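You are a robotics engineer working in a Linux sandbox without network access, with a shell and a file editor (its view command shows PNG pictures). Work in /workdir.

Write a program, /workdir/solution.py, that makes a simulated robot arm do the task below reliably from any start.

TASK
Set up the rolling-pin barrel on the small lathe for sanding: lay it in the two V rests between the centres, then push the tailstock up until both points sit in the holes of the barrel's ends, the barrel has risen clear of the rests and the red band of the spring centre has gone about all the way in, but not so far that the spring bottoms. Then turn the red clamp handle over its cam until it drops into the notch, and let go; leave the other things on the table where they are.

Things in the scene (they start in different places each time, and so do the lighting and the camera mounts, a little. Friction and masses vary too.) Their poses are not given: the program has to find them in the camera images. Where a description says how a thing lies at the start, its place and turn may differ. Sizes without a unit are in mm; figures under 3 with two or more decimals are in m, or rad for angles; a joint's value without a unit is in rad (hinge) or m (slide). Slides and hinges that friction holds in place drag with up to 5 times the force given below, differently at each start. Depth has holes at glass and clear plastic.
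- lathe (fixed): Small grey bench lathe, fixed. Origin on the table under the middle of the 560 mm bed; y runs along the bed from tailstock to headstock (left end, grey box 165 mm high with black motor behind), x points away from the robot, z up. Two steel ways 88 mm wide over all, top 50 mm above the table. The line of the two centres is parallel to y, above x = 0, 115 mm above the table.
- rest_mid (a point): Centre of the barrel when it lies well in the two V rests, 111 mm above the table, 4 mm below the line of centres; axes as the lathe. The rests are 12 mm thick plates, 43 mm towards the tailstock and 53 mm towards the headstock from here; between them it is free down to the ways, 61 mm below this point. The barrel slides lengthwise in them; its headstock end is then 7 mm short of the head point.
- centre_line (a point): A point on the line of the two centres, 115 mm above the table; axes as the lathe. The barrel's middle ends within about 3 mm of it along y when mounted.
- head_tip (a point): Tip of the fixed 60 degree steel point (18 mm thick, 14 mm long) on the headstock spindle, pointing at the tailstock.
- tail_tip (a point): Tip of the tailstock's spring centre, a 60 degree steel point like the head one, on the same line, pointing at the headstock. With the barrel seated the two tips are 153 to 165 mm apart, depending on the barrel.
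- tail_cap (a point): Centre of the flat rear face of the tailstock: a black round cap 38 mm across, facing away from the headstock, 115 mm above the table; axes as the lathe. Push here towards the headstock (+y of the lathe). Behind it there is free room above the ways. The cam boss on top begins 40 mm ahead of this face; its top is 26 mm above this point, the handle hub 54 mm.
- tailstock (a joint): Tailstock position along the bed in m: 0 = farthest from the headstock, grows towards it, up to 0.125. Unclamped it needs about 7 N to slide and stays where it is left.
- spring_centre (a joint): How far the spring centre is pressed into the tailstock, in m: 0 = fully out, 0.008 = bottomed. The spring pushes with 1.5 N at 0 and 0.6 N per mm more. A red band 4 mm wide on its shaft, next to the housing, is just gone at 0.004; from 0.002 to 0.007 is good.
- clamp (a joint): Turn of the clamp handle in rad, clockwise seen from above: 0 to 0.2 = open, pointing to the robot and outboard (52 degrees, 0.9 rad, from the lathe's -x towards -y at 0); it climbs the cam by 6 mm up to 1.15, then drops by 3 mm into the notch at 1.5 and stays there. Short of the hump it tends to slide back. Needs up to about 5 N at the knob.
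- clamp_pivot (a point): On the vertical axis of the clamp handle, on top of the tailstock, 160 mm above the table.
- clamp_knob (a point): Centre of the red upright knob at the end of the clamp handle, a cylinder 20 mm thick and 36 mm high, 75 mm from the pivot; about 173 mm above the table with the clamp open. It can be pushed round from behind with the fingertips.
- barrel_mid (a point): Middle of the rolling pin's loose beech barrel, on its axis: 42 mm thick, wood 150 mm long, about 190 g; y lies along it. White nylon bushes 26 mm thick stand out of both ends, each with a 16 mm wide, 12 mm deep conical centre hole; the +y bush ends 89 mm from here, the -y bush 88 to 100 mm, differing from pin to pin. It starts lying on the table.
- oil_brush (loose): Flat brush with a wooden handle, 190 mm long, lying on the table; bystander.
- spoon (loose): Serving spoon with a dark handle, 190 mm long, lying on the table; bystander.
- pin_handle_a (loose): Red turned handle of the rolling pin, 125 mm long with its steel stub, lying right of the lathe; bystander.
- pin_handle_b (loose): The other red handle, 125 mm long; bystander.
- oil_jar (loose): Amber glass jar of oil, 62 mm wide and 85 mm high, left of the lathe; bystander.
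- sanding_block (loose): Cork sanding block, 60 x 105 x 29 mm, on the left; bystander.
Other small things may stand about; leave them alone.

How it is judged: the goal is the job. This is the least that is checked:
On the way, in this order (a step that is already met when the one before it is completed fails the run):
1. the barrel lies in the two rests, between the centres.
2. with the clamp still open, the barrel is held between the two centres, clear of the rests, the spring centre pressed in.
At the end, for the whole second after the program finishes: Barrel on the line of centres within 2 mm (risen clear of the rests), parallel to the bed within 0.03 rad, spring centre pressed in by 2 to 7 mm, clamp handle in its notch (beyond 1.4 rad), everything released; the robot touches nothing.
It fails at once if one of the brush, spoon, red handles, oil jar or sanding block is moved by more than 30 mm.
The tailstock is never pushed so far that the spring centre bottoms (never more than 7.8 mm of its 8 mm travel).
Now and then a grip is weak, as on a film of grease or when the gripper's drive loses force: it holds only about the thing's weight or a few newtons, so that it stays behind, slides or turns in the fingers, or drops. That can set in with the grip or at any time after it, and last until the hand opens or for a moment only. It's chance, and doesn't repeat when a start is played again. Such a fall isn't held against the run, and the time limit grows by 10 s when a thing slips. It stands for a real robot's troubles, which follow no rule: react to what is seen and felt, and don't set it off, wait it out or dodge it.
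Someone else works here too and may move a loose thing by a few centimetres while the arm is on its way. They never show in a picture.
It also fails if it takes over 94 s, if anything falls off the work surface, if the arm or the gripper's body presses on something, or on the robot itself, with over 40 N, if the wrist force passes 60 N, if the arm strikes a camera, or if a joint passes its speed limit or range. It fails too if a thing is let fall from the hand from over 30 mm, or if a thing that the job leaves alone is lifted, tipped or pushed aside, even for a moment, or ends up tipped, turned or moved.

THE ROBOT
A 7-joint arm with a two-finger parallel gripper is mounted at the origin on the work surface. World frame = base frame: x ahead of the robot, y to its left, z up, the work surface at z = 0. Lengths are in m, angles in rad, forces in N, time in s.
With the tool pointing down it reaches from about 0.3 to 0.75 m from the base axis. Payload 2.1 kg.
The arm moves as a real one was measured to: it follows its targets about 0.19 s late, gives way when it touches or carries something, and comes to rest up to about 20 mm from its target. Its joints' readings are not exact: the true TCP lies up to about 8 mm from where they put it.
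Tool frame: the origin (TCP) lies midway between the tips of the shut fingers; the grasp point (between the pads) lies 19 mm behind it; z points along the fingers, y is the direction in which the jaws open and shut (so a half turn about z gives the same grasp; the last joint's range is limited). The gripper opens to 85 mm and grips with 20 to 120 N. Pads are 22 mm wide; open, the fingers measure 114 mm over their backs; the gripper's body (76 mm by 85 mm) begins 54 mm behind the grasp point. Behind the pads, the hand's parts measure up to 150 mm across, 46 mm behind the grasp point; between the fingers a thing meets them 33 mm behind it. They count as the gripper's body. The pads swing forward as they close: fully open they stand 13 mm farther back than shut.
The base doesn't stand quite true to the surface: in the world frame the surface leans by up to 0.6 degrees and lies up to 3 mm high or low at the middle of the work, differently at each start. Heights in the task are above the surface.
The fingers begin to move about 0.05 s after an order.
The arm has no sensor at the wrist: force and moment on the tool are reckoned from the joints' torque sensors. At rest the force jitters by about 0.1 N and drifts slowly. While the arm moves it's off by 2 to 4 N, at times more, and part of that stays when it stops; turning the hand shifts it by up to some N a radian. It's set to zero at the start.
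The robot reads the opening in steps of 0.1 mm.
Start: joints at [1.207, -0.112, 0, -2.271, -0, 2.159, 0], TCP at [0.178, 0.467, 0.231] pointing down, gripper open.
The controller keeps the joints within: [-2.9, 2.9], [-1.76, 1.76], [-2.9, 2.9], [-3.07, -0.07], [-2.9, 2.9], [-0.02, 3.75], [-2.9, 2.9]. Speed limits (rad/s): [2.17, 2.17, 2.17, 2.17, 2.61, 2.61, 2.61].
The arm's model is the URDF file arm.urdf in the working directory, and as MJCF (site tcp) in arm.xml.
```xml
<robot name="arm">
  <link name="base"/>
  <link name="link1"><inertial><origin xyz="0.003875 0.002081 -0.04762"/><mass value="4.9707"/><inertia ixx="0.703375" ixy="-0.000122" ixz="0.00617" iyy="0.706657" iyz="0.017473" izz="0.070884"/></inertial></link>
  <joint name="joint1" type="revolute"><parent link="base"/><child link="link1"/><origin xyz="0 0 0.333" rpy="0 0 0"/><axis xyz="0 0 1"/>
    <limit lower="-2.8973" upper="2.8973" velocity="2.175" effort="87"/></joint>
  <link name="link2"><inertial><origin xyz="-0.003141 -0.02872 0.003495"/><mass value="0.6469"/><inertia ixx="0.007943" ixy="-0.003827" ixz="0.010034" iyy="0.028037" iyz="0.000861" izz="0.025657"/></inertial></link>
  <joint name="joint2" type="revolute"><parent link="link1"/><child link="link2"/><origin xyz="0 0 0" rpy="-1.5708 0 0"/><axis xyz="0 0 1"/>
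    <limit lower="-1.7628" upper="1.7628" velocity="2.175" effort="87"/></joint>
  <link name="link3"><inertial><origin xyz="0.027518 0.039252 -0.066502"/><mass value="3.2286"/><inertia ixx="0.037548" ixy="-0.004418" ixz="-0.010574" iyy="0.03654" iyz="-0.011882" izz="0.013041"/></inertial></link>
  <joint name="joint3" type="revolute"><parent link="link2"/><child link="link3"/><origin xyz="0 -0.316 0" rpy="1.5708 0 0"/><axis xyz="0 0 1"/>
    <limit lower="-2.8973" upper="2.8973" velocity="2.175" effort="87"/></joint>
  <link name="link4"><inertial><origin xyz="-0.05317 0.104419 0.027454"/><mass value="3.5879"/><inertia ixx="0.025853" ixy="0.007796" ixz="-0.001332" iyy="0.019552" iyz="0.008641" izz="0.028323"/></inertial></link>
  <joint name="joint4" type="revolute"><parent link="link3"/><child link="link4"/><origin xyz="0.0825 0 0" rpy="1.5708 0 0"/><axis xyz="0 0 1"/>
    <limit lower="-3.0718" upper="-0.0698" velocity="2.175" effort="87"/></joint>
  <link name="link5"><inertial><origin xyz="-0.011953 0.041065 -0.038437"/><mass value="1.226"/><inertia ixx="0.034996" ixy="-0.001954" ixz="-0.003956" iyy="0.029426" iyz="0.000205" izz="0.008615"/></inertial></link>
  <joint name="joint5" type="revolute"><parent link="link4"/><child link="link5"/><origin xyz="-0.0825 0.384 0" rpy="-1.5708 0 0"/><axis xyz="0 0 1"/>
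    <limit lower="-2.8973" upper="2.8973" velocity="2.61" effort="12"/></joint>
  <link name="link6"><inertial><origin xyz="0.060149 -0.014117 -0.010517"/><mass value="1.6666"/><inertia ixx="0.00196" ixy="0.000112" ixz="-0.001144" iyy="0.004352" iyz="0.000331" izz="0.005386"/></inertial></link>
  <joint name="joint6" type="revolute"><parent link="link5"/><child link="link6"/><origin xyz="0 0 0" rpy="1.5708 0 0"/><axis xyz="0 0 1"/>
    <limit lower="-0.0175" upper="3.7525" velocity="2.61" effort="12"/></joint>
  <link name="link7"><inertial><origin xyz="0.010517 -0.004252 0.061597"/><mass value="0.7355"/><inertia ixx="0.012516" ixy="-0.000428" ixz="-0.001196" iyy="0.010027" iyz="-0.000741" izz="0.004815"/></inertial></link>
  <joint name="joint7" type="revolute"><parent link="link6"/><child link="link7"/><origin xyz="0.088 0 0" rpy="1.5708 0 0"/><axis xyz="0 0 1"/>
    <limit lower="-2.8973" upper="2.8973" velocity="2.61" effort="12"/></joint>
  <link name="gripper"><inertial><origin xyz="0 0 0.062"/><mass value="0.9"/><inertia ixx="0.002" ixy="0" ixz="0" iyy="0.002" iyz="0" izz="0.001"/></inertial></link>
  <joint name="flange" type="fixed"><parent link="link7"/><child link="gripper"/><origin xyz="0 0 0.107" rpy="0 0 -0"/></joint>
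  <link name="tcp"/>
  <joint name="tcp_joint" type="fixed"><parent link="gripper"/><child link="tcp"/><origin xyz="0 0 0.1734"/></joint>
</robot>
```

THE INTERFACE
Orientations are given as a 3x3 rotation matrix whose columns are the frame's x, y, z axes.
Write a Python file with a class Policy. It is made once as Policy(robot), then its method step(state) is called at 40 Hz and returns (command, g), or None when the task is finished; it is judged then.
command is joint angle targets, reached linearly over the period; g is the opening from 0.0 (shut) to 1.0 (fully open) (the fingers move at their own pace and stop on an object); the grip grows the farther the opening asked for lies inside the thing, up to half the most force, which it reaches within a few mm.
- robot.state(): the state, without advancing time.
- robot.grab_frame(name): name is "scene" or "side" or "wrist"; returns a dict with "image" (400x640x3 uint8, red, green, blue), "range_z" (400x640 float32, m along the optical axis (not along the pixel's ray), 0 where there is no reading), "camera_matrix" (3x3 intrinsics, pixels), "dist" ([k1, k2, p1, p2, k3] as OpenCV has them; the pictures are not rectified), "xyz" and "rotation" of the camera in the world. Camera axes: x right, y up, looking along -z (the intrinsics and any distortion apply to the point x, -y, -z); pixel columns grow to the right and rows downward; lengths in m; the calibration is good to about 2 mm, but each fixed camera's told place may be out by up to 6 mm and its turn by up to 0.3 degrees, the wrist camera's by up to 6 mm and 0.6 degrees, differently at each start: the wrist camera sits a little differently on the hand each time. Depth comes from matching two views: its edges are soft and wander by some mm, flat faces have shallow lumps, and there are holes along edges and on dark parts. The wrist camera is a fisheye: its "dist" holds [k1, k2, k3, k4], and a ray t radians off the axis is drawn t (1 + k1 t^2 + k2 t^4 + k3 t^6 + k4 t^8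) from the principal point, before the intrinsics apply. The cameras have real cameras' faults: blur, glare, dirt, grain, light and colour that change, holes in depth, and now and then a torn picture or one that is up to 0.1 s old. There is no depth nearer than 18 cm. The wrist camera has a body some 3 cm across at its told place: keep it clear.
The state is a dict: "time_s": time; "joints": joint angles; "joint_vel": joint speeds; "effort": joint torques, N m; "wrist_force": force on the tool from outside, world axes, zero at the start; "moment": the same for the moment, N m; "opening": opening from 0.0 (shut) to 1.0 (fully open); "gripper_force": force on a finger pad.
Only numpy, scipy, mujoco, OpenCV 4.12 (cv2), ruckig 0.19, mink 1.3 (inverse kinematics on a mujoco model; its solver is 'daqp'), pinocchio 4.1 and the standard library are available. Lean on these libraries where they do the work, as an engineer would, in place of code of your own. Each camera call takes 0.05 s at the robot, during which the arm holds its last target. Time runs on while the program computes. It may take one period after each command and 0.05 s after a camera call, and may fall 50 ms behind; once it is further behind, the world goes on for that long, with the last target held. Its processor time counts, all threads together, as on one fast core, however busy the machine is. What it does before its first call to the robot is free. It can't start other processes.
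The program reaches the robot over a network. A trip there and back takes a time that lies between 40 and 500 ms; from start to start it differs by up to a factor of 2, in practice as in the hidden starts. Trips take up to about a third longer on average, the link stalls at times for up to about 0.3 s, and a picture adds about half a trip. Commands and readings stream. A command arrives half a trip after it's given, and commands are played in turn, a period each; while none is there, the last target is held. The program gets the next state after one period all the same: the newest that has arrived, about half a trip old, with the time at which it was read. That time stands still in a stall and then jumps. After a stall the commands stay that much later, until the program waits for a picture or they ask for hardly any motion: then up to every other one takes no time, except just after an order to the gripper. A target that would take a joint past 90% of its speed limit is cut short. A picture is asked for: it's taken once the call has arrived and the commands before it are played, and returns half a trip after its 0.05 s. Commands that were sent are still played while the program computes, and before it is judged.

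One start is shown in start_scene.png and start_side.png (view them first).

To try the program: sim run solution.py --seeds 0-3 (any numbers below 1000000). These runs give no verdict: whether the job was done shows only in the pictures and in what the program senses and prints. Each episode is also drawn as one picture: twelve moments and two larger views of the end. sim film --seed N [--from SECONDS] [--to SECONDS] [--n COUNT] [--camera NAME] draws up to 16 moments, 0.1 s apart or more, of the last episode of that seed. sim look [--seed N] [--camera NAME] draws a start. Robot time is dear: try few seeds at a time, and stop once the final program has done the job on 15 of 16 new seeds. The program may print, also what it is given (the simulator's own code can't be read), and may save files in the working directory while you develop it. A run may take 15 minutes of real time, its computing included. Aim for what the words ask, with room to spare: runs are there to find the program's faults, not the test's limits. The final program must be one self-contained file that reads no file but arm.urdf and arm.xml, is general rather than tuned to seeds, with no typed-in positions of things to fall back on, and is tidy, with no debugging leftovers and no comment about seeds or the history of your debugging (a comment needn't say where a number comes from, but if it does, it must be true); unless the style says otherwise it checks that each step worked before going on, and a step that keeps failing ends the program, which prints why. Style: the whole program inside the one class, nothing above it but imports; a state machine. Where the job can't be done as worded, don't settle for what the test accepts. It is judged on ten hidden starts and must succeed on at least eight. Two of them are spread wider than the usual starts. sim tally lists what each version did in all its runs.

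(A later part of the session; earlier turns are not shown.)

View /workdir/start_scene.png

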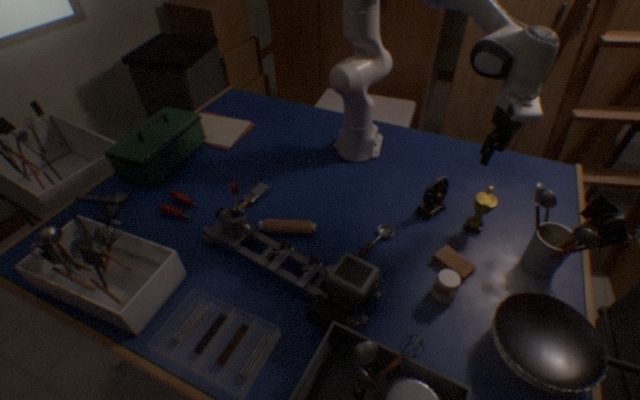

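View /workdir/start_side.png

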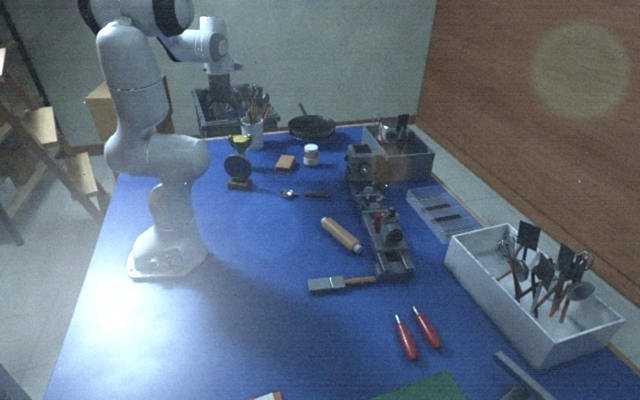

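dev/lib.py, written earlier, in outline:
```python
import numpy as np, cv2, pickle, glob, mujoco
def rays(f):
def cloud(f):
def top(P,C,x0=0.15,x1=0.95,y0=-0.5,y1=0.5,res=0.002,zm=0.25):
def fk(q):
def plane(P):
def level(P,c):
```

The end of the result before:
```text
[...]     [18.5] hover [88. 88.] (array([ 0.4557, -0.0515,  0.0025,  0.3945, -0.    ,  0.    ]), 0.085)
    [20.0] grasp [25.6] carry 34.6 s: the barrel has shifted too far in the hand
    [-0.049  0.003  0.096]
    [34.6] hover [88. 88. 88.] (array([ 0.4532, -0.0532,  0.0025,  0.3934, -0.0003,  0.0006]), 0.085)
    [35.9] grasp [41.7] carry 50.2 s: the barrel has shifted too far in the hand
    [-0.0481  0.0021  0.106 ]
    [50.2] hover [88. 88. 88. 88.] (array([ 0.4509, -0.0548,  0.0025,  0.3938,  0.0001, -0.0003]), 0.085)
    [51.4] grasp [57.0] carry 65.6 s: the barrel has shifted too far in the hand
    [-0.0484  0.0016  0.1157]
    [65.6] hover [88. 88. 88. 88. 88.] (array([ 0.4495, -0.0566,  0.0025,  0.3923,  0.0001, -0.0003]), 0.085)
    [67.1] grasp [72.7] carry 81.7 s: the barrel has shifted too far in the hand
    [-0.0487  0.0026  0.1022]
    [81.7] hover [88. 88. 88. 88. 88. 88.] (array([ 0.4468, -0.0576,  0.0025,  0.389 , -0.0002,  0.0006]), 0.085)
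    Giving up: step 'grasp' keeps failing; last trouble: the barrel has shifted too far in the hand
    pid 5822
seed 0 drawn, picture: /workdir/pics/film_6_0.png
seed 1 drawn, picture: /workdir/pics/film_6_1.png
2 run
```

```bash
cd /workdir; cat > dev/show.py <<'E'
import sys;sys.path.insert(0,'dev')
from lib import *
out=[]
for a in sys.argv[1:]:
    pid,tag,*ix=a.split(':');D=pickle.load(open(glob.glob('data/r_%s_*'%pid)[0],'rb'));F=[f for f in D['fr'] if f['tag']==tag and f['cam']=='wrist']
    for i in map(int,ix):
        f=F[i];im=f['image'][...,::-1]/255.;g=np.log(.45)/np.log(np.clip(im.mean(),.05,.8));im=(im**g*255).astype(np.uint8)
        z=cv2.applyColorMap(np.clip((f['range_z']-.15)/.3*255,0,255).astype(np.uint8),cv2.COLORMAP_TURBO);z[f['range_z']==0]=0
        out.append(np.hstack([im,z]))
cv2.imwrite('pics/t.png',np.vstack(out))
E
python dev/show.py 5823:carry:0:1 5822:carry:0 5823:inspect:9
cat > dev/tr.py <<'E'
import sys;sys.path.insert(0,'dev')
from lib import *
D=pickle.load(open(glob.glob('data/r_%s_*'%sys.argv[1])[0],'rb'));a,b,n=float(sys.argv[2]),float(sys.argv[3]),int(sys.argv[4])
np.set_printoptions(precision=1,suppress=True,linewidth=220,formatter={'float':lambda x:'%6.1f'%x})
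for st,c,ref,po,tr,g,cpu in [l for l in D['log'] if a<=l[0]['time_s']<=b][::n]:
    print('%5.2f %-6s'%(st['time_s'],c[:6]),po[:3]*1000,(ref-po)*1000,tr*1000,st['wrist_force'],'%.1f %.0f'%(st['opening']*85,st['gripper_force']))
print(np.median([l[-1] for l in D['log']]))
E
python dev/tr.py 5823 21 66 12
```

View /workdir/pics/t.png

View /workdir/pics/film_6_0.png

```text
21.02 carry  [ 395.8 -201.4    5.5] [  -2.4    2.7   99.1    3.1    8.2    7.7] [   1.9   -3.0    6.0    7.6  -11.0  -20.7] [   1.3    0.1   -2.3] 85.0 0
21.32 hover  [ 402.3 -205.0   76.0] [  -3.0   11.6  109.9    3.9    7.5    4.8] [  -2.0    0.1    6.1    9.9   -5.5  -15.9] [   1.5    0.6   -1.3] 85.0 0
21.62 hover  [ 400.0 -201.9  174.3] [  17.6   23.6    6.9    0.6   11.5   11.4] [  -6.1    5.0    5.5   12.5    0.3  -11.5] [   0.6   -1.2    0.4] 85.0 0
21.92 hover  [ 406.6 -180.4  195.6] [  25.0   14.0  -45.0  -27.1    8.4   17.9] [  -4.1    7.4   -0.6    1.7    8.8    2.2] [   0.2   -0.8    2.0] 85.0 0
22.15 hover  [ 416.1 -162.7  161.3] [  15.5   -3.7  -10.8  -26.4   -4.1   -7.6] [  -1.7    2.1   -2.8  -13.6    9.1    3.9] [   1.9    0.2    0.3] 85.0 0
22.52 hover  [ 421.1 -160.5  141.9] [  10.5   -5.9    8.6  -14.0  -11.2  -26.1] [   2.1   -0.5    1.0  -19.6    4.6   -6.8] [   1.0    0.7   -0.2] 85.0 0
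22.82 hover  [ 425.6 -162.9  145.9] [   6.0   -3.5    4.6   -6.7   -7.8  -16.8] [   5.1   -2.3    3.5  -23.6    1.3  -14.5] [   0.7    1.3   -0.5] 85.0 0
23.68 grasp  [ 429.8 -165.6  151.5] [   0.1   -2.2   -0.9   -0.6   -4.2   -7.7] [   5.5   -2.5    3.4  -23.7    0.3  -16.3] [   0.5   -1.1   -0.7] 85.0 0
23.98 grasp  [ 429.3 -168.0  151.6] [ -35.3  -30.6   -1.1   -1.6   -3.2   -6.8] [   6.0   -3.1    2.8  -23.3   -2.1  -20.5] [   1.7    0.7   -1.5] 85.0 0
24.06 grasp  [ 427.2 -172.4  151.3] [ -34.9  -27.8   -0.8    8.4   -3.5   -7.4] [   5.9   -2.9    2.6  -21.5   -2.7  -21.5] [   2.3    0.7   -1.3] 85.0 0
24.58 grasp  [ 398.9 -205.3  146.9] [  -6.6    5.2    3.7   34.7   -6.0  -10.3] [   2.2    1.6    5.5    1.3   -7.1  -29.2] [   1.7    0.7    0.0] 85.0 0
24.89 grasp  [ 396.2 -203.7  148.4] [  -3.8    3.5   -1.1   20.0   -3.5   -5.5] [  -0.8    5.0    7.5   20.0  -10.3  -34.5] [   0.9   -0.6   -1.2] 85.0 0
25.19 grasp  [ 392.7 -199.7  150.6] [  -0.4   -0.4  -56.4    0.3    0.2    1.8] [  -2.0    6.1    7.6   25.9  -11.4  -35.7] [   1.9   -0.7   -1.3] 85.0 0
25.49 grasp  [ 388.1 -196.2  123.6] [   4.2   -3.9  -51.0  -10.0   11.7   24.1] [  -0.9    4.7    7.4   21.8   -7.2  -26.5] [   1.2   -0.3    2.5] 85.0 0
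25.79 grasp  [ 382.7 -193.5   77.5] [   9.6   -6.6  -12.1  -10.9    4.0    7.7] [   3.9    1.1    7.3   14.7   -1.0  -13.9] [   1.2   -0.4   -0.4] 85.0 0
26.09 grasp  [ 387.8 -196.1   75.0] [   4.6   -4.0  -36.6  -10.9    3.6    6.7] [   9.1   -2.7    7.3    7.5    0.5  -11.4] [   1.0   -0.6    0.4] 85.0 0
26.39 grasp  [ 391.4 -198.0   56.9] [   1.0   -2.1  -45.5  -10.9    0.0   -0.9] [  10.9   -4.7    7.4    0.4    1.4  -10.0] [   0.5   -0.7    1.1] 85.0 0
26.69 grasp  [ 394.6 -199.7   27.4] [  -2.2   -0.4  -24.8   -9.7   -3.0   -6.7] [  10.4   -5.4    7.5   -6.6    0.2  -13.0] [   1.0   -0.1    0.2] 85.0 0
26.92 grasp  [ 395.4 -200.2    9.8] [  -3.0    0.1   -7.2   -6.8   -5.2   -9.4] [   9.0   -5.4    7.6  -10.6   -1.8  -16.9] [   1.1   -0.6   -0.5] 85.0 0
27.29 grasp  [ 396.5 -201.6    6.7] [  -4.1    1.5   -4.1   -2.8   -4.8   -6.9] [   7.5   -5.0    7.2  -11.9   -3.7  -19.8] [   2.1    0.4   -0.5] 85.0 0
27.59 grasp  [ 397.2 -202.3    7.0] [  -4.8    2.2   -4.4   -2.1   -3.3   -3.8] [   4.6   -3.8    4.9  -13.5   -6.4  -23.4] [   1.2    0.8    0.2] 85.0 0
27.89 grasp  [ 397.7 -202.8    6.9] [  -5.3    2.7   -4.3   -1.4   -0.6    1.3] [   1.1   -2.0    2.0  -14.6   -7.6  -24.1] [   0.5    0.5   -0.1] 85.0 0
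28.19 grasp  [ 394.2 -201.1    4.2] [  -1.8    1.0   -1.6   -1.3    0.4    3.0] [  -1.2   -0.8    0.1  -15.5   -7.6  -22.4] [   1.7   -0.7   -0.5] 85.0 0
28.42 grasp  [ 391.6 -199.8    2.2] [   0.8   -0.3    0.4   -1.3    0.1    2.2] [  -1.2   -0.8    0.1  -15.5   -7.6  -22.4] [   2.4   -0.6    0.3] 85.0 0
28.78 grasp  [ 390.9 -199.5    1.8] [   1.5   -0.6    0.8   -1.2    0.3    2.5] [  -1.2   -0.8    0.1  -15.5   -7.6  -22.4] [   3.3   -0.9   -0.7] 40.3 61
29.09 grasp  [ 390.8 -199.6    1.7] [   1.5   -0.6   27.2   -1.1    0.4    2.7] [  -0.3   -1.1    0.6  -16.2   -7.3  -20.8] [   0.2    0.5    2.7] 40.3 61
29.39 grasp  [ 391.0 -199.6    2.0] [   1.4   -0.5   70.2   -1.1    0.6    3.2] [   0.7   -1.4    1.3  -16.9   -7.1  -18.9] [   0.9   -0.0   -3.7] 40.3 61
29.69 carry  [ 395.1 -201.4   32.9] [  -2.7    1.3   39.7   -1.3    1.5    7.0] [   0.2   -1.1    4.6  -17.7   -5.7  -14.5] [   2.6   -0.9   -4.1] 40.3 61
29.99 carry  [ 398.9 -203.0   68.1] [  -6.5    2.9   47.3   -1.6    6.6   19.7] [  -3.4    0.5    4.8  -18.7   -2.5   -4.6] [   1.7   -0.3   -2.2] 40.3 61
30.15 carry  [ 397.5 -202.2   68.2] [  -5.1    2.1  141.2   -1.6    4.0   15.8] [  -5.6    1.4    5.0  -19.3   -0.3    2.1] [   2.1   -0.2   -2.4] 40.3 61
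30.58 carry  [ 392.7 -199.0  140.4] [  -0.3   -1.2   84.6   -0.4  -18.2  -22.3] [  -5.3    0.7    5.4  -19.7   -8.1   -7.3] [   2.1   -0.5   -3.3] 40.3 61
30.89 carry  [ 391.7 -197.9  224.2] [   5.5    3.4    0.8   15.7   -3.3   10.6] [  -5.8   -0.2    5.4  -19.7  -15.3  -11.2] [   0.2   -0.9   -0.1] 40.3 61
31.18 carry  [ 389.4 -196.7  225.3] [  72.1   76.1   -0.3  218.6   -3.3   10.6] [  -4.1   -1.0    2.7  -16.5  -16.5   -2.1] [   2.4   -0.4   -2.4] 40.3 61
31.49 carry  [ 406.2 -167.6  222.9] [ 133.7  137.0    2.1  385.7   -4.8    4.4] [  -0.4   -3.8    2.4  -16.1  -19.4    2.8] [  -1.7   -3.1   -2.6] 40.3 61
31.79 carry  [ 482.0  -75.3  225.1] [ 131.4  129.3   -0.1  376.8    0.4   10.8] [   6.0   -9.3    2.7  -20.7  -21.1    7.2] [  -0.6   -0.4   -1.3] 40.3 61
32.08 carry  [ 562.8    7.7  223.9] [  65.0   62.8    1.1  209.6    4.9   14.5] [   7.5  -11.6    2.9  -16.8  -19.9   11.3] [  -1.3    0.3   -2.3] 40.3 61
32.39 carry  [ 624.2   66.0  217.0] [   3.6    4.6    8.0   52.9    4.5    0.6] [   8.8  -13.5    5.3    3.1  -17.1   15.9] [  -0.4    2.4   -3.3] 40.3 61
32.69 carry  [ 633.5   63.4  215.2] [  -5.7    7.1    9.8   25.4    6.9  -12.1] [   5.7  -11.6   11.8   23.7  -13.2   10.8] [  -1.7    1.4   -1.8] 40.3 61
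32.99 carry  [ 635.3   61.8  220.4] [  -7.5    8.8    4.6    2.4    6.9  -11.5] [   0.4   -7.0   16.1   29.4   -8.6    2.6] [  -2.4    0.7   -2.0] 40.3 61
33.29 carry  [ 636.2   62.0  223.1] [  -8.4    8.6    1.9   -9.9    6.4   -7.0] [  -5.2   -1.5   18.4   25.0   -4.2   -3.7] [  -1.4    1.0   -3.2] 40.3 61
33.59 carry  [ 636.0   66.1  229.3] [  -8.2    4.5   -4.3  -16.6    5.6    1.4] [ -10.8    2.9   17.4   16.4   -0.3   -5.1] [  -1.2   -0.2   -3.7] 40.3 61
33.89 carry  [ 629.7   70.5  231.0] [  -1.9    0.1   -6.0  -24.6    5.9   -1.1] [ -13.3    4.0   15.4    8.9    1.8   -4.5] [  -1.5   -1.1   -1.2] 40.3 61
34.19 carry  [ 622.3   71.8  229.1] [   5.5   -1.3   -4.1  -28.1    6.9   -9.9] [ -13.3    4.0   15.4    8.9    1.8   -4.5] [  -0.9    0.4   -2.3] 40.3 61
34.71 lay    [ 620.5   71.6  226.8] [   7.2   -1.8  -14.2  -28.1   -1.7  -10.9] [ -10.1    3.5   14.6   -3.5    5.0   -9.9] [   0.0    0.0   -2.1] 40.3 61
35.01 lay    [ 618.2   71.4  219.2] [   9.3   -2.7  -65.6  -15.1  -19.2   -9.8] [  -4.8    2.8   14.0  -18.5    9.3  -18.5] [  -1.8    0.7   -0.9] 40.3 61
35.30 lay    [ 618.6   71.5  164.6] [   8.8   -4.0  -43.2    3.2  -34.8   -2.9] [   1.6    1.5   14.0  -21.5    4.2  -23.4] [  -2.2    0.6   -1.2] 40.3 61
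35.61 lay    [ 621.3   68.5  121.4] [   6.1   -1.0    0.0    8.1  -16.7  -10.3] [   6.2    0.3   14.9  -16.7   -7.5  -28.8] [  -1.7    0.1   -3.0] 40.3 61
35.91 lay    [ 626.0   67.6  124.9] [   1.4   -0.1   -5.8    3.9   -6.2    0.8] [   8.9    0.2   15.7  -12.8  -13.7  -32.4] [  -2.2   -0.1   -2.2] 40.3 61
36.21 lay    [ 627.6   67.5  126.2] [  -0.2    0.0  -17.6    0.3   -0.4    4.8] [   8.9    0.2   14.2  -11.6  -14.7  -29.8] [  -1.0    0.6   -1.8] 40.3 61
36.51 lay    [ 627.7   67.5  116.8] [  -0.3    0.1  -18.6   -0.6    1.3    1.0] [   8.9    0.3   13.0  -11.8  -14.0  -28.1] [  -1.6    0.8   -2.0] 40.3 61
36.81 lay    [ 628.4   67.8  103.5] [  -1.0   -0.2  -15.9   -0.5    1.1   -1.5] [   8.5    0.2   13.0  -12.2  -13.2  -28.5] [  -1.1    0.4   -0.9] 40.3 61
37.11 lay    [ 628.7   68.0   95.3] [   0.0    0.0    0.0    0.0    0.0    0.0] [   8.2    0.2   15.7  -14.0  -12.0  -32.0] [  -4.6   -0.1    2.9] 40.3 61
37.41 lay    [ 631.6   68.4   97.8] [  -2.9   -0.4   -2.5    0.5   -0.8    6.7] [   8.2    0.2   15.7  -14.0  -12.0  -32.0] [  -1.3    0.7   -0.1] 63.1 0
37.70 lay    [ 634.3   68.7  101.1] [  -5.7   -0.7    2.9    0.8   -1.6   13.3] [   6.1   -0.1   13.6  -13.7  -12.6  -26.9] [  -2.1   -0.4   -1.4] 72.2 0
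38.01 lay    [ 636.1   68.9  106.5] [  -7.5   -0.9   75.7    1.0   -2.3   20.0] [   2.1   -0.6   13.0  -13.2  -13.7  -17.1] [  -2.5    0.6   -2.3] 72.2 0
38.31 inspec [ 636.4   67.8  179.9] [  -9.2   -2.5   45.4  -16.0    7.8   13.3] [  -3.4   -0.9   13.1  -10.9  -13.3   -5.7] [  -0.2    0.6   -1.6] 72.2 0
38.61 inspec [ 628.7   65.9  237.9] [  -5.0   -8.9  -10.3 -328.8   19.8   16.9] [  -6.7   -1.9    9.1  -27.6   -7.1    5.5] [  -2.1    0.8   -0.8] 72.2 0
38.91 inspec [ 623.6   56.4  232.0] [  -3.5   -7.8   -2.1 -461.9   25.0   -1.9] [  -7.4   -2.6    3.0  -44.0    2.8   12.2] [   0.9    1.5   -0.6] 72.2 0
39.21 inspec [ 619.7   46.3  226.5] [  -3.3   -5.9    5.8 -454.8   18.3  -18.2] [  -7.2   -1.6    2.7  -49.0   11.2    5.8] [   1.5   -0.4   -0.0] 72.2 0
39.51 inspec [ 616.4   38.7  227.6] [  -3.6   -6.7    7.0 -228.6   12.6  -23.2] [  -7.4   -0.5    6.0  -45.3   15.1   -7.6] [   2.6   -0.7   -0.8] 72.2 0
39.81 inspec [ 611.6   31.4  234.8] [   0.7   -0.1    0.2   -2.0    0.7  -14.3] [  -7.5   -0.5    7.1  -44.9   16.2  -13.4] [   2.9   -2.7   -0.9] 72.2 0
40.10 push   [ 609.0   29.7  237.6] [   3.3    1.6   -2.6   19.5   -3.4   -8.4] [  -7.3   -0.4    7.0  -43.5   16.0  -13.8] [   3.2   -3.2   -1.9] 72.2 0
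41.01 push   [ 609.0   29.8  236.6] [   0.8  -24.6   -5.6 -153.8   67.4  -17.2] [  -4.9    0.0    5.7  -32.1   15.2  -19.6] [   2.8   -2.9   -0.2] 50.7 0
41.32 push   [ 610.1    8.9  230.2] [  -7.0  -73.1   -9.6 -443.0  174.9  -30.3] [  -4.0   -1.3    5.4  -16.0    8.4  -22.4] [   4.0   -1.3   -0.3] 4.3 0
41.62 push   [ 602.0  -74.2  222.4] [  -5.8  -61.2  -12.5 -485.6  196.3   -9.1] [  -4.0   -1.1    5.3  -20.3    4.4  -22.0] [   1.8   -6.0   -1.1] 0.0 0
41.92 push   [ 582.3 -142.7  209.8] [   8.3  -51.3   -8.7 -389.9  177.2   -1.0] [   0.2    1.1    4.0  -50.6   25.3   -7.3] [   1.0   -6.5   -2.4] 0.0 0
42.22 push   [ 578.2 -197.3  198.9] [  11.7   -4.4    1.1  -36.9   28.9    6.2] [   6.8    1.6    4.0  -55.1   38.6    1.0] [  -0.5   -7.9   -1.9] 0.0 0
42.52 push   [ 590.4 -206.1  191.6] [  -0.5    4.4    8.4   35.6  -14.1    1.2] [  10.6    7.3    8.8  -23.2   28.9    5.3] [  -1.9   -6.8   -2.3] 0.0 0
42.82 push   [ 599.8 -198.5  198.0] [  -9.9   -3.2  -29.4   13.9  -10.6   -0.1] [   6.6    7.9   11.4   -3.9   18.8    5.5] [  -1.2   -5.6   -2.0] 0.0 0
43.12 push   [ 596.2 -195.8  181.8] [  -6.3   -5.9  -67.8    9.6  -16.5  -12.8] [   0.7    5.0   12.0    7.3    8.7    2.1] [  -0.2   -7.0   -0.3] 0.0 0
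43.42 push   [ 587.4 -199.3  122.3] [   2.4   -2.4  -12.7   -1.9   -8.0  -24.9] [  -0.4    2.5   12.0    9.8    0.8  -10.4] [  -2.3   -6.3   -3.4] 0.0 0
43.72 push   [ 588.2 -201.4  112.4] [   1.7   -0.3   -2.9   -5.9   -1.9  -17.9] [   1.6    1.6   12.1    6.5   -2.5  -26.2] [  -2.4   -6.0   -2.3] 0.0 0
44.02 push   [ 591.9 -202.8  112.9] [  -2.0    1.2   -3.4   -4.3    1.1   -2.9] [   1.6    1.8   12.0    4.2   -2.7  -31.1] [  -1.3   -7.5   -2.4] 0.0 0
44.32 push   [ 592.9 -203.1  113.1] [  -3.0    1.4   -3.6   -3.1    1.1    1.5] [  -0.1    2.7   10.3    1.8   -1.9  -31.1] [  -1.8   -6.8   -3.2] 0.0 0
44.62 push   [ 591.9 -202.4  111.4] [  -2.0    0.8   -1.8   -1.3    0.2    1.6] [  -1.9    3.4    8.6    0.4   -1.4  -29.9] [  -1.6   -6.9   -2.1] 0.0 0
44.92 push   [ 590.1 -201.6  109.4] [   1.1   10.5    0.2    0.4   -0.6    0.4] [  -2.6    3.5    8.2    0.2   -1.6  -29.3] [  -0.6   -6.8   -2.5] 0.0 0
45.22 push   [ 589.7 -195.5  108.8] [   3.1   16.3    0.7    2.1   -3.7    2.7] [  -2.2    3.4    8.5    1.5   -3.2  -28.2] [  -1.0   -8.0   -2.5] 0.0 0
45.52 push   [ 592.3 -182.0  109.2] [   2.1   13.8    0.4   -7.6   -2.0    1.0] [  -1.9    3.4    8.9   -0.2   -5.0  -27.0] [  -0.3   -7.3   -3.2] 0.0 0
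45.82 push   [ 592.8 -179.4  109.4] [   2.7   17.9    0.2   -6.3    8.9    8.0] [  -1.9    3.4    9.0   -3.4   -3.0  -24.7] [  -2.6  -11.0   -2.3] 0.0 2
46.11 push   [ 592.8 -179.1  109.4] [   4.2   30.7    0.1   -5.1   15.6   12.1] [  -1.9    3.4    9.1   -7.0    5.7  -17.7] [  -3.1  -13.9   -1.8] 0.0 4
46.42 push   [ 593.5 -174.8  109.5] [   5.2   38.2    0.1  -10.4   17.7    9.7] [  -1.5    3.3    9.2  -11.4   17.2   -9.9] [  -4.2  -16.3   -3.0] 0.0 4
46.72 push   [ 595.3 -162.3  109.5] [   5.0   37.6    0.1  -12.9    9.6    1.2] [  -1.2    3.3    9.2  -20.0   26.2   -6.6] [  -4.0  -16.2   -1.5] 0.0 4
47.02 push   [ 597.0 -150.2  109.5] [   5.0   37.4    0.1   -6.3   -1.0   -4.5] [  -0.9    3.2    9.3  -26.4   28.9   -8.0] [  -3.7  -15.5   -1.9] 0.0 4
47.32 push   [ 598.7 -137.8  109.5] [   4.9   36.7    0.1   -0.6   -9.8   -7.7] [  -0.7    3.2    9.4  -28.3   24.6  -12.4] [  -4.3  -16.1   -0.2] 0.0 4
47.62 push   [ 600.3 -127.0  109.5] [   4.6   34.4    0.0    2.0   -6.9   -5.1] [  -0.5    3.2    9.4  -27.7   18.7  -16.8] [  -4.6  -16.8   -0.9] 0.0 5
47.92 push   [ 601.8 -116.8  109.6] [   3.8   28.9   -0.1    1.7   -1.0   -1.2] [  -0.3    3.2    9.4  -26.3   16.3  -18.7] [  -3.2  -15.9   -1.0] 0.0 5
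48.22 push   [ 602.6 -111.7  109.7] [   3.3   25.5   -0.1    1.3    3.6    2.2] [   0.1    3.1    9.3  -25.4   17.5  -18.3] [  -5.0  -17.1   -1.2] 0.0 5
48.51 push   [ 603.0 -109.4  109.7] [   3.0   23.9   -0.1    0.7    3.2    2.6] [   0.8    3.0    9.2  -24.7   19.9  -16.5] [  -4.2  -16.8   -0.4] 0.0 5
48.82 push   [ 603.1 -108.9  109.7] [   1.2    0.1    0.2  -12.0   13.4    8.9] [  -1.8    3.4    8.7    0.5   -1.4  -30.0] [  -4.3  -16.2   -0.5] 0.0 5
49.12 push   [ 602.9 -109.9  109.6] [  -2.9  -21.2    0.1    2.0    3.4    3.0] [  -1.8    3.4    8.7    0.5   -1.4  -30.0] [  -1.1   -6.9   -1.9] 0.0 0
49.42 push   [ 599.7 -126.0  109.6] [   0.3   -5.1    3.3   11.9    6.1   20.2] [  -1.5    3.3    8.7    2.0    1.2  -24.8] [  -0.8   -7.1   -2.4] 0.0 0
49.72 push   [ 600.0 -130.3  111.7] [  -0.0   -0.7   69.9   12.6    7.0   26.5] [  -0.7    3.7    9.0   10.5    6.3   -8.3] [  -0.8   -6.1   -4.5] 0.0 0
50.02 push   [ 606.1 -127.0  173.4] [  -6.1   -4.1   51.5  -20.3   -8.5   14.6] [  -2.8    2.2    9.1    5.7    5.1    5.6] [   0.3   -6.2   -3.9] 0.0 0
50.32 inspec [ 603.2 -129.8  231.7] [  -2.5    8.2   -6.1   72.8  -34.2   20.7] [  -6.4    0.6    6.4   -6.5    2.2   15.8] [  -0.0   -6.5   -2.4] 0.0 0
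50.61 inspec [ 598.7 -126.4  226.9] [   5.3   49.5    1.4  433.2 -183.2    9.7] [  -6.6    2.4    1.1   -5.4    1.2   18.3] [  -1.0   -8.0   -2.5] 0.0 0
50.92 inspec [ 609.2  -76.3  220.4] [  -1.5   48.9   11.0  504.0 -213.4   -8.1] [  -7.1    3.2    2.5  -11.8   -0.5    4.8] [   1.6   -6.4   -2.2] 0.0 0
51.22 inspec [ 608.0  -40.3  226.4] [   3.1   59.2    7.9  633.8 -260.5    3.7] [  -9.7   -0.3    5.8   18.3  -16.8  -16.3] [   2.9   -7.3   -0.7] 0.0 0
51.52 inspec [ 607.0    8.6  232.5] [   5.1   22.5    2.5  276.0 -101.6   -1.4] [  -9.3   -2.0    7.6   29.9  -17.7  -32.4] [   4.5   -4.3   -0.6] 0.0 0
51.82 inspec [ 605.9   38.9  237.1] [   6.2   -7.8   -2.1   14.5    3.1    6.3] [  -8.0   -3.2    7.5   40.0  -18.4  -34.8] [   3.2   -3.1    0.1] 0.0 0
52.12 inspec [ 607.3   33.1  237.0] [   4.8   -2.0   -2.0  -20.7   10.4   11.5] [  -8.0   -3.2    7.5   40.0  -18.4  -34.8] [   2.0   -3.5   -1.8] 0.0 0
53.02 push   [ 607.3   32.6  237.0] [   3.9  -12.9   -4.5 -139.1   58.3    5.0] [  -5.2   -4.3    6.3   24.9  -11.5  -27.9] [   2.6   -3.3   -2.1] 0.0 0
53.33 push   [ 608.2   18.0  234.5] [  -0.2  -42.1  -12.0 -462.0  187.8  -17.8] [  -2.4   -3.7    5.0   13.6   -5.9  -20.8] [   2.6   -1.4   -0.1] 0.0 0
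53.62 push   [ 605.2  -32.5  225.9] [  -0.6  -38.5  -14.2 -510.4  201.8  -20.6] [  -0.5   -1.4    3.1   -5.7   -1.7  -18.7] [   2.6   -4.4   -0.2] 0.0 0
53.92 push   [ 599.7  -78.4  208.7] [   1.7  -35.1   -6.6 -446.5  196.4   -3.4] [   0.8    3.2    2.1  -34.9   13.7   -6.6] [   2.0   -5.7   -1.2] 0.0 0
54.23 push   [ 592.5 -115.3  196.4] [   8.3   -7.3    3.6  -95.9   55.4    1.0] [   6.2    4.4    5.2  -48.8   30.4    1.0] [  -1.0   -7.8   -2.3] 0.0 0
54.52 push   [ 600.8 -124.6  193.9] [  -0.1    2.0  -10.7   25.3   -2.7    1.1] [   9.4    7.5    9.4  -27.1   29.2    4.1] [  -2.4   -7.0   -3.6] 0.0 0
54.83 push   [ 603.8 -118.8  188.2] [  -3.1   -3.9  -63.9   21.9  -11.0  -12.2] [   7.4    7.6    9.4   -4.1   21.8    2.7] [  -1.5   -7.0   -1.0] 0.0 0
55.12 push   [ 604.0 -118.2  132.8] [  -3.2   -4.4  -23.2    7.4  -15.2  -23.6] [   5.3    4.7    9.1    8.1   11.2  -11.0] [  -0.8   -7.2   -2.3] 0.0 0
55.42 push   [ 604.1 -120.5  108.8] [  -3.4   -2.1    0.7   -4.5  -11.7  -18.6] [   3.5    2.5   10.5    8.5    1.6  -26.2] [  -0.5   -5.8   -2.4] 0.0 0
55.73 push   [ 607.0 -123.0  110.8] [  -6.2    0.3   -1.3   -7.2   -2.6   -3.4] [  -0.0    2.2   11.1    4.2   -2.8  -32.8] [  -1.3   -7.4   -2.2] 0.0 0
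56.02 push   [ 604.0 -122.7  111.7] [  -3.2    0.0   -2.2   -4.3    1.6    2.2] [  -3.2    2.4   10.6    0.3   -2.7  -32.5] [  -0.1   -7.0   -3.0] 0.0 0
56.33 push   [ 600.5 -121.6  111.4] [   0.6    2.4   -1.8   -1.1    2.1    1.4] [  -4.0    2.4    9.4   -1.3   -1.4  -31.2] [  -0.7   -7.2   -3.1] 0.0 0
56.62 push   [ 599.1 -120.3  110.5] [   3.0    7.8   -0.9    2.5   -1.4    1.7] [  -3.1    2.3    8.6   -0.9   -1.0  -30.4] [  -0.2   -7.3   -1.6] 0.0 0
56.92 push   [ 600.3 -114.9  109.5] [   2.7    8.5    0.0    0.7   -3.0    2.0] [  -1.9    2.1    8.3    0.9   -2.9  -28.9] [  -0.9   -7.6   -2.2] 0.0 0
57.23 push   [ 602.3 -109.3  109.2] [   1.5    8.5    0.3   -5.7   -0.5    1.5] [  -1.5    2.0    8.5   -1.3   -4.1  -28.0] [  -2.3   -9.4   -2.7] 0.0 1
57.52 push   [ 602.3 -109.2  109.2] [   1.9   11.6    0.3   -4.9    4.3    4.6] [  -1.3    2.0    8.8   -4.7   -2.6  -25.8] [  -2.2  -10.5   -1.6] 0.0 2
57.83 push   [ 602.3 -109.2  109.2] [   2.3   14.1    0.3   -4.8    5.7    5.5] [  -1.1    2.0    9.0   -7.8    1.0  -22.3] [  -2.9  -11.8   -1.8] 0.0 2
58.12 push   [ 602.3 -109.1  109.2] [   2.6   16.6    0.3   -4.9    5.7    5.4] [  -0.9    1.9    9.2  -11.0    4.8  -18.7] [  -3.3  -12.7   -1.5] 0.0 3
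58.42 push   [ 602.3 -109.0  109.2] [   3.0   19.0    0.3   -5.0    5.7    5.3] [  -0.4    1.9    9.4  -14.3    8.6  -15.2] [  -3.8  -13.7   -1.1] 0.0 3
58.73 push   [ 602.4 -108.9  109.2] [   3.3   21.4    0.3   -5.2    5.7    5.2] [   0.2    1.8    9.6  -17.7   12.3  -11.8] [  -4.1  -14.5   -0.8] 0.0 4
59.02 push   [ 602.4 -108.8  109.2] [   3.6   23.8    0.3   -1.2    5.7    5.1] [   1.1    1.7    9.8  -19.9   16.1   -8.4] [  -5.4  -15.2   -0.4] 0.0 4
59.33 push   [ 602.4 -108.5  109.2] [   3.9   25.9    0.3    2.4    6.0    4.6] [   2.3    1.5   10.0  -19.3   20.0   -5.2] [  -6.0  -15.6   -0.8] 0.0 5
59.62 push   [ 602.8 -106.4  109.2] [   3.8   25.9    0.3    2.2    5.7    2.4] [   3.4    1.3   10.2  -17.6   23.8   -2.8] [  -7.0  -15.6    0.7] 0.0 5
59.92 push   [ 603.0 -105.0  109.2] [   3.8   25.9    0.3    1.0    5.5    0.9] [   4.6    1.2   10.4  -16.6   27.5   -1.9] [  -7.5  -16.4    0.7] 0.0 5
60.23 push   [ 603.1 -104.7  109.2] [   3.9   26.7    0.3    0.7    5.4    0.6] [   5.9    1.0   10.6  -16.1   31.1   -1.3] [  -7.9  -16.6    0.8] 0.0 5
60.52 push   [ 603.1 -104.3  109.2] [   4.0   27.3    0.3    0.5    5.2    0.1] [   7.4    0.8   10.8  -15.7   34.6   -1.1] [  -7.8  -16.7    0.4] 0.0 5
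60.83 push   [ 603.2 -103.9  109.2] [   4.1   27.9    0.3    0.6    5.1   -0.3] [   8.9    0.6   11.0  -15.3   38.0   -1.2] [  -7.6  -17.8    0.6] 0.0 5
61.12 push   [ 603.2 -103.6  109.3] [   4.1   28.3    0.3    0.5    5.0   -0.7] [  10.5    0.4   11.2  -14.9   41.4   -1.6] [  -7.2  -18.4   -0.0] 0.0 5
61.42 push   [ 603.3 -103.4  109.3] [   4.2   28.8    0.2    0.3    5.0   -1.0] [  12.1    0.1   11.3  -14.6   44.6   -2.1] [  -7.3  -18.2   -0.8] 0.0 5
61.71 push   [ 603.3 -103.2  109.4] [   4.2   29.3    0.2    0.1    5.0   -1.4] [  13.8   -0.1   11.5  -14.5   47.9   -2.9] [  -7.6  -18.0   -2.2] 0.0 5
62.02 push   [ 603.4 -103.0  109.4] [   4.2   29.6    0.2   -0.6    3.6   -2.8] [  15.4   -0.3   11.6  -14.6   50.6   -4.2] [  -7.5  -17.3   -2.1] 0.0 6
62.33 push   [ 603.5 -102.7  109.4] [   4.2   29.9    0.2   -1.8    0.6   -5.5] [  17.2   -0.6   11.7  -15.4   51.9   -7.0] [  -9.6  -17.8   -1.6] 0.0 6
62.62 push   [ 603.6 -102.5  109.4] [   4.2   30.3    0.2   -2.6   -1.1   -7.0] [  18.9   -0.8   11.8  -16.9   51.6  -11.2] [ -10.7  -17.7   -1.0] 0.0 6
62.92 push   [ 603.7 -102.2  109.4] [   4.2   30.6    0.2   -2.6   -1.6   -7.0] [  20.6   -1.1   11.9  -18.7   50.7  -15.9] [ -11.8  -17.6   -1.1] 0.0 6
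63.23 push   [ 603.8 -101.9  109.4] [   4.2   30.9    0.1   -2.5   -1.8   -6.9] [  22.3   -1.3   12.0  -20.3   49.6  -20.5] [ -12.6  -17.7   -0.4] 0.0 6
63.52 push   [ 603.9 -101.6  109.4] [  21.1   13.2    1.4  -17.1   35.1    0.5] [  -3.8    2.3   10.2   -0.5   -2.3  -32.0] [ -13.4  -18.0   -0.3] 0.0 6
63.82 push   [ 603.7 -102.4  109.4] [  -1.7  -19.4    0.1   -1.9    0.4   -5.8] [  -3.8    2.3   10.2   -0.5   -2.3  -32.0] [  -3.5   -9.2   -3.7] -0.0 1
64.12 push   [ 601.5 -117.5  109.9] [  -0.7   -6.1    0.2    8.4   -0.5   12.4] [  -3.3    2.0   10.2    0.4   -1.4  -30.1] [  -1.6   -5.8   -2.0] 0.0 0
64.42 push   [ 600.4 -124.8  111.1] [   0.3    1.1   55.3   11.6    1.3   21.6] [  -2.0    3.5   10.7    7.4    0.6  -17.1] [  -0.7   -7.0   -1.8] 0.0 0
64.72 push   [ 605.1 -121.2  159.2] [  -4.3   -2.4   64.9  -15.2   -2.7   21.5] [  -2.9    4.1   10.7    6.3    1.9   -0.6] [  -0.4   -5.8   -5.3] 0.0 0
65.03 inspec [ 604.0 -120.1  231.1] [  -2.9    1.4   -5.7   32.0  -15.0   23.5] [  -6.1    1.7    8.4   -6.0    1.9   12.8] [  -0.9   -7.0   -1.5] 0.0 0
65.33 inspec [ 598.6 -120.1  229.4] [   5.4   40.2   -1.6  386.9 -155.8   18.0] [  -6.1    2.4    2.2    1.9    0.5   21.0] [   0.1   -8.8   -1.4] 0.0 0
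65.57 inspec [ 604.6  -93.2  221.5] [   2.9   60.6    9.4  578.1 -248.7   -2.3] [  -5.2    3.7    2.2   -8.3   -0.3    6.5] [   0.8   -8.5   -2.1] 0.0 0
65.92 inspec [ 610.6  -33.1  227.4] [   0.2   46.8    6.4  644.9 -267.6    5.1] [  -7.6    0.6    4.3   13.1  -14.1   -6.6] [   1.8   -5.8   -1.8] 0.0 0
0.00133728350000073
```

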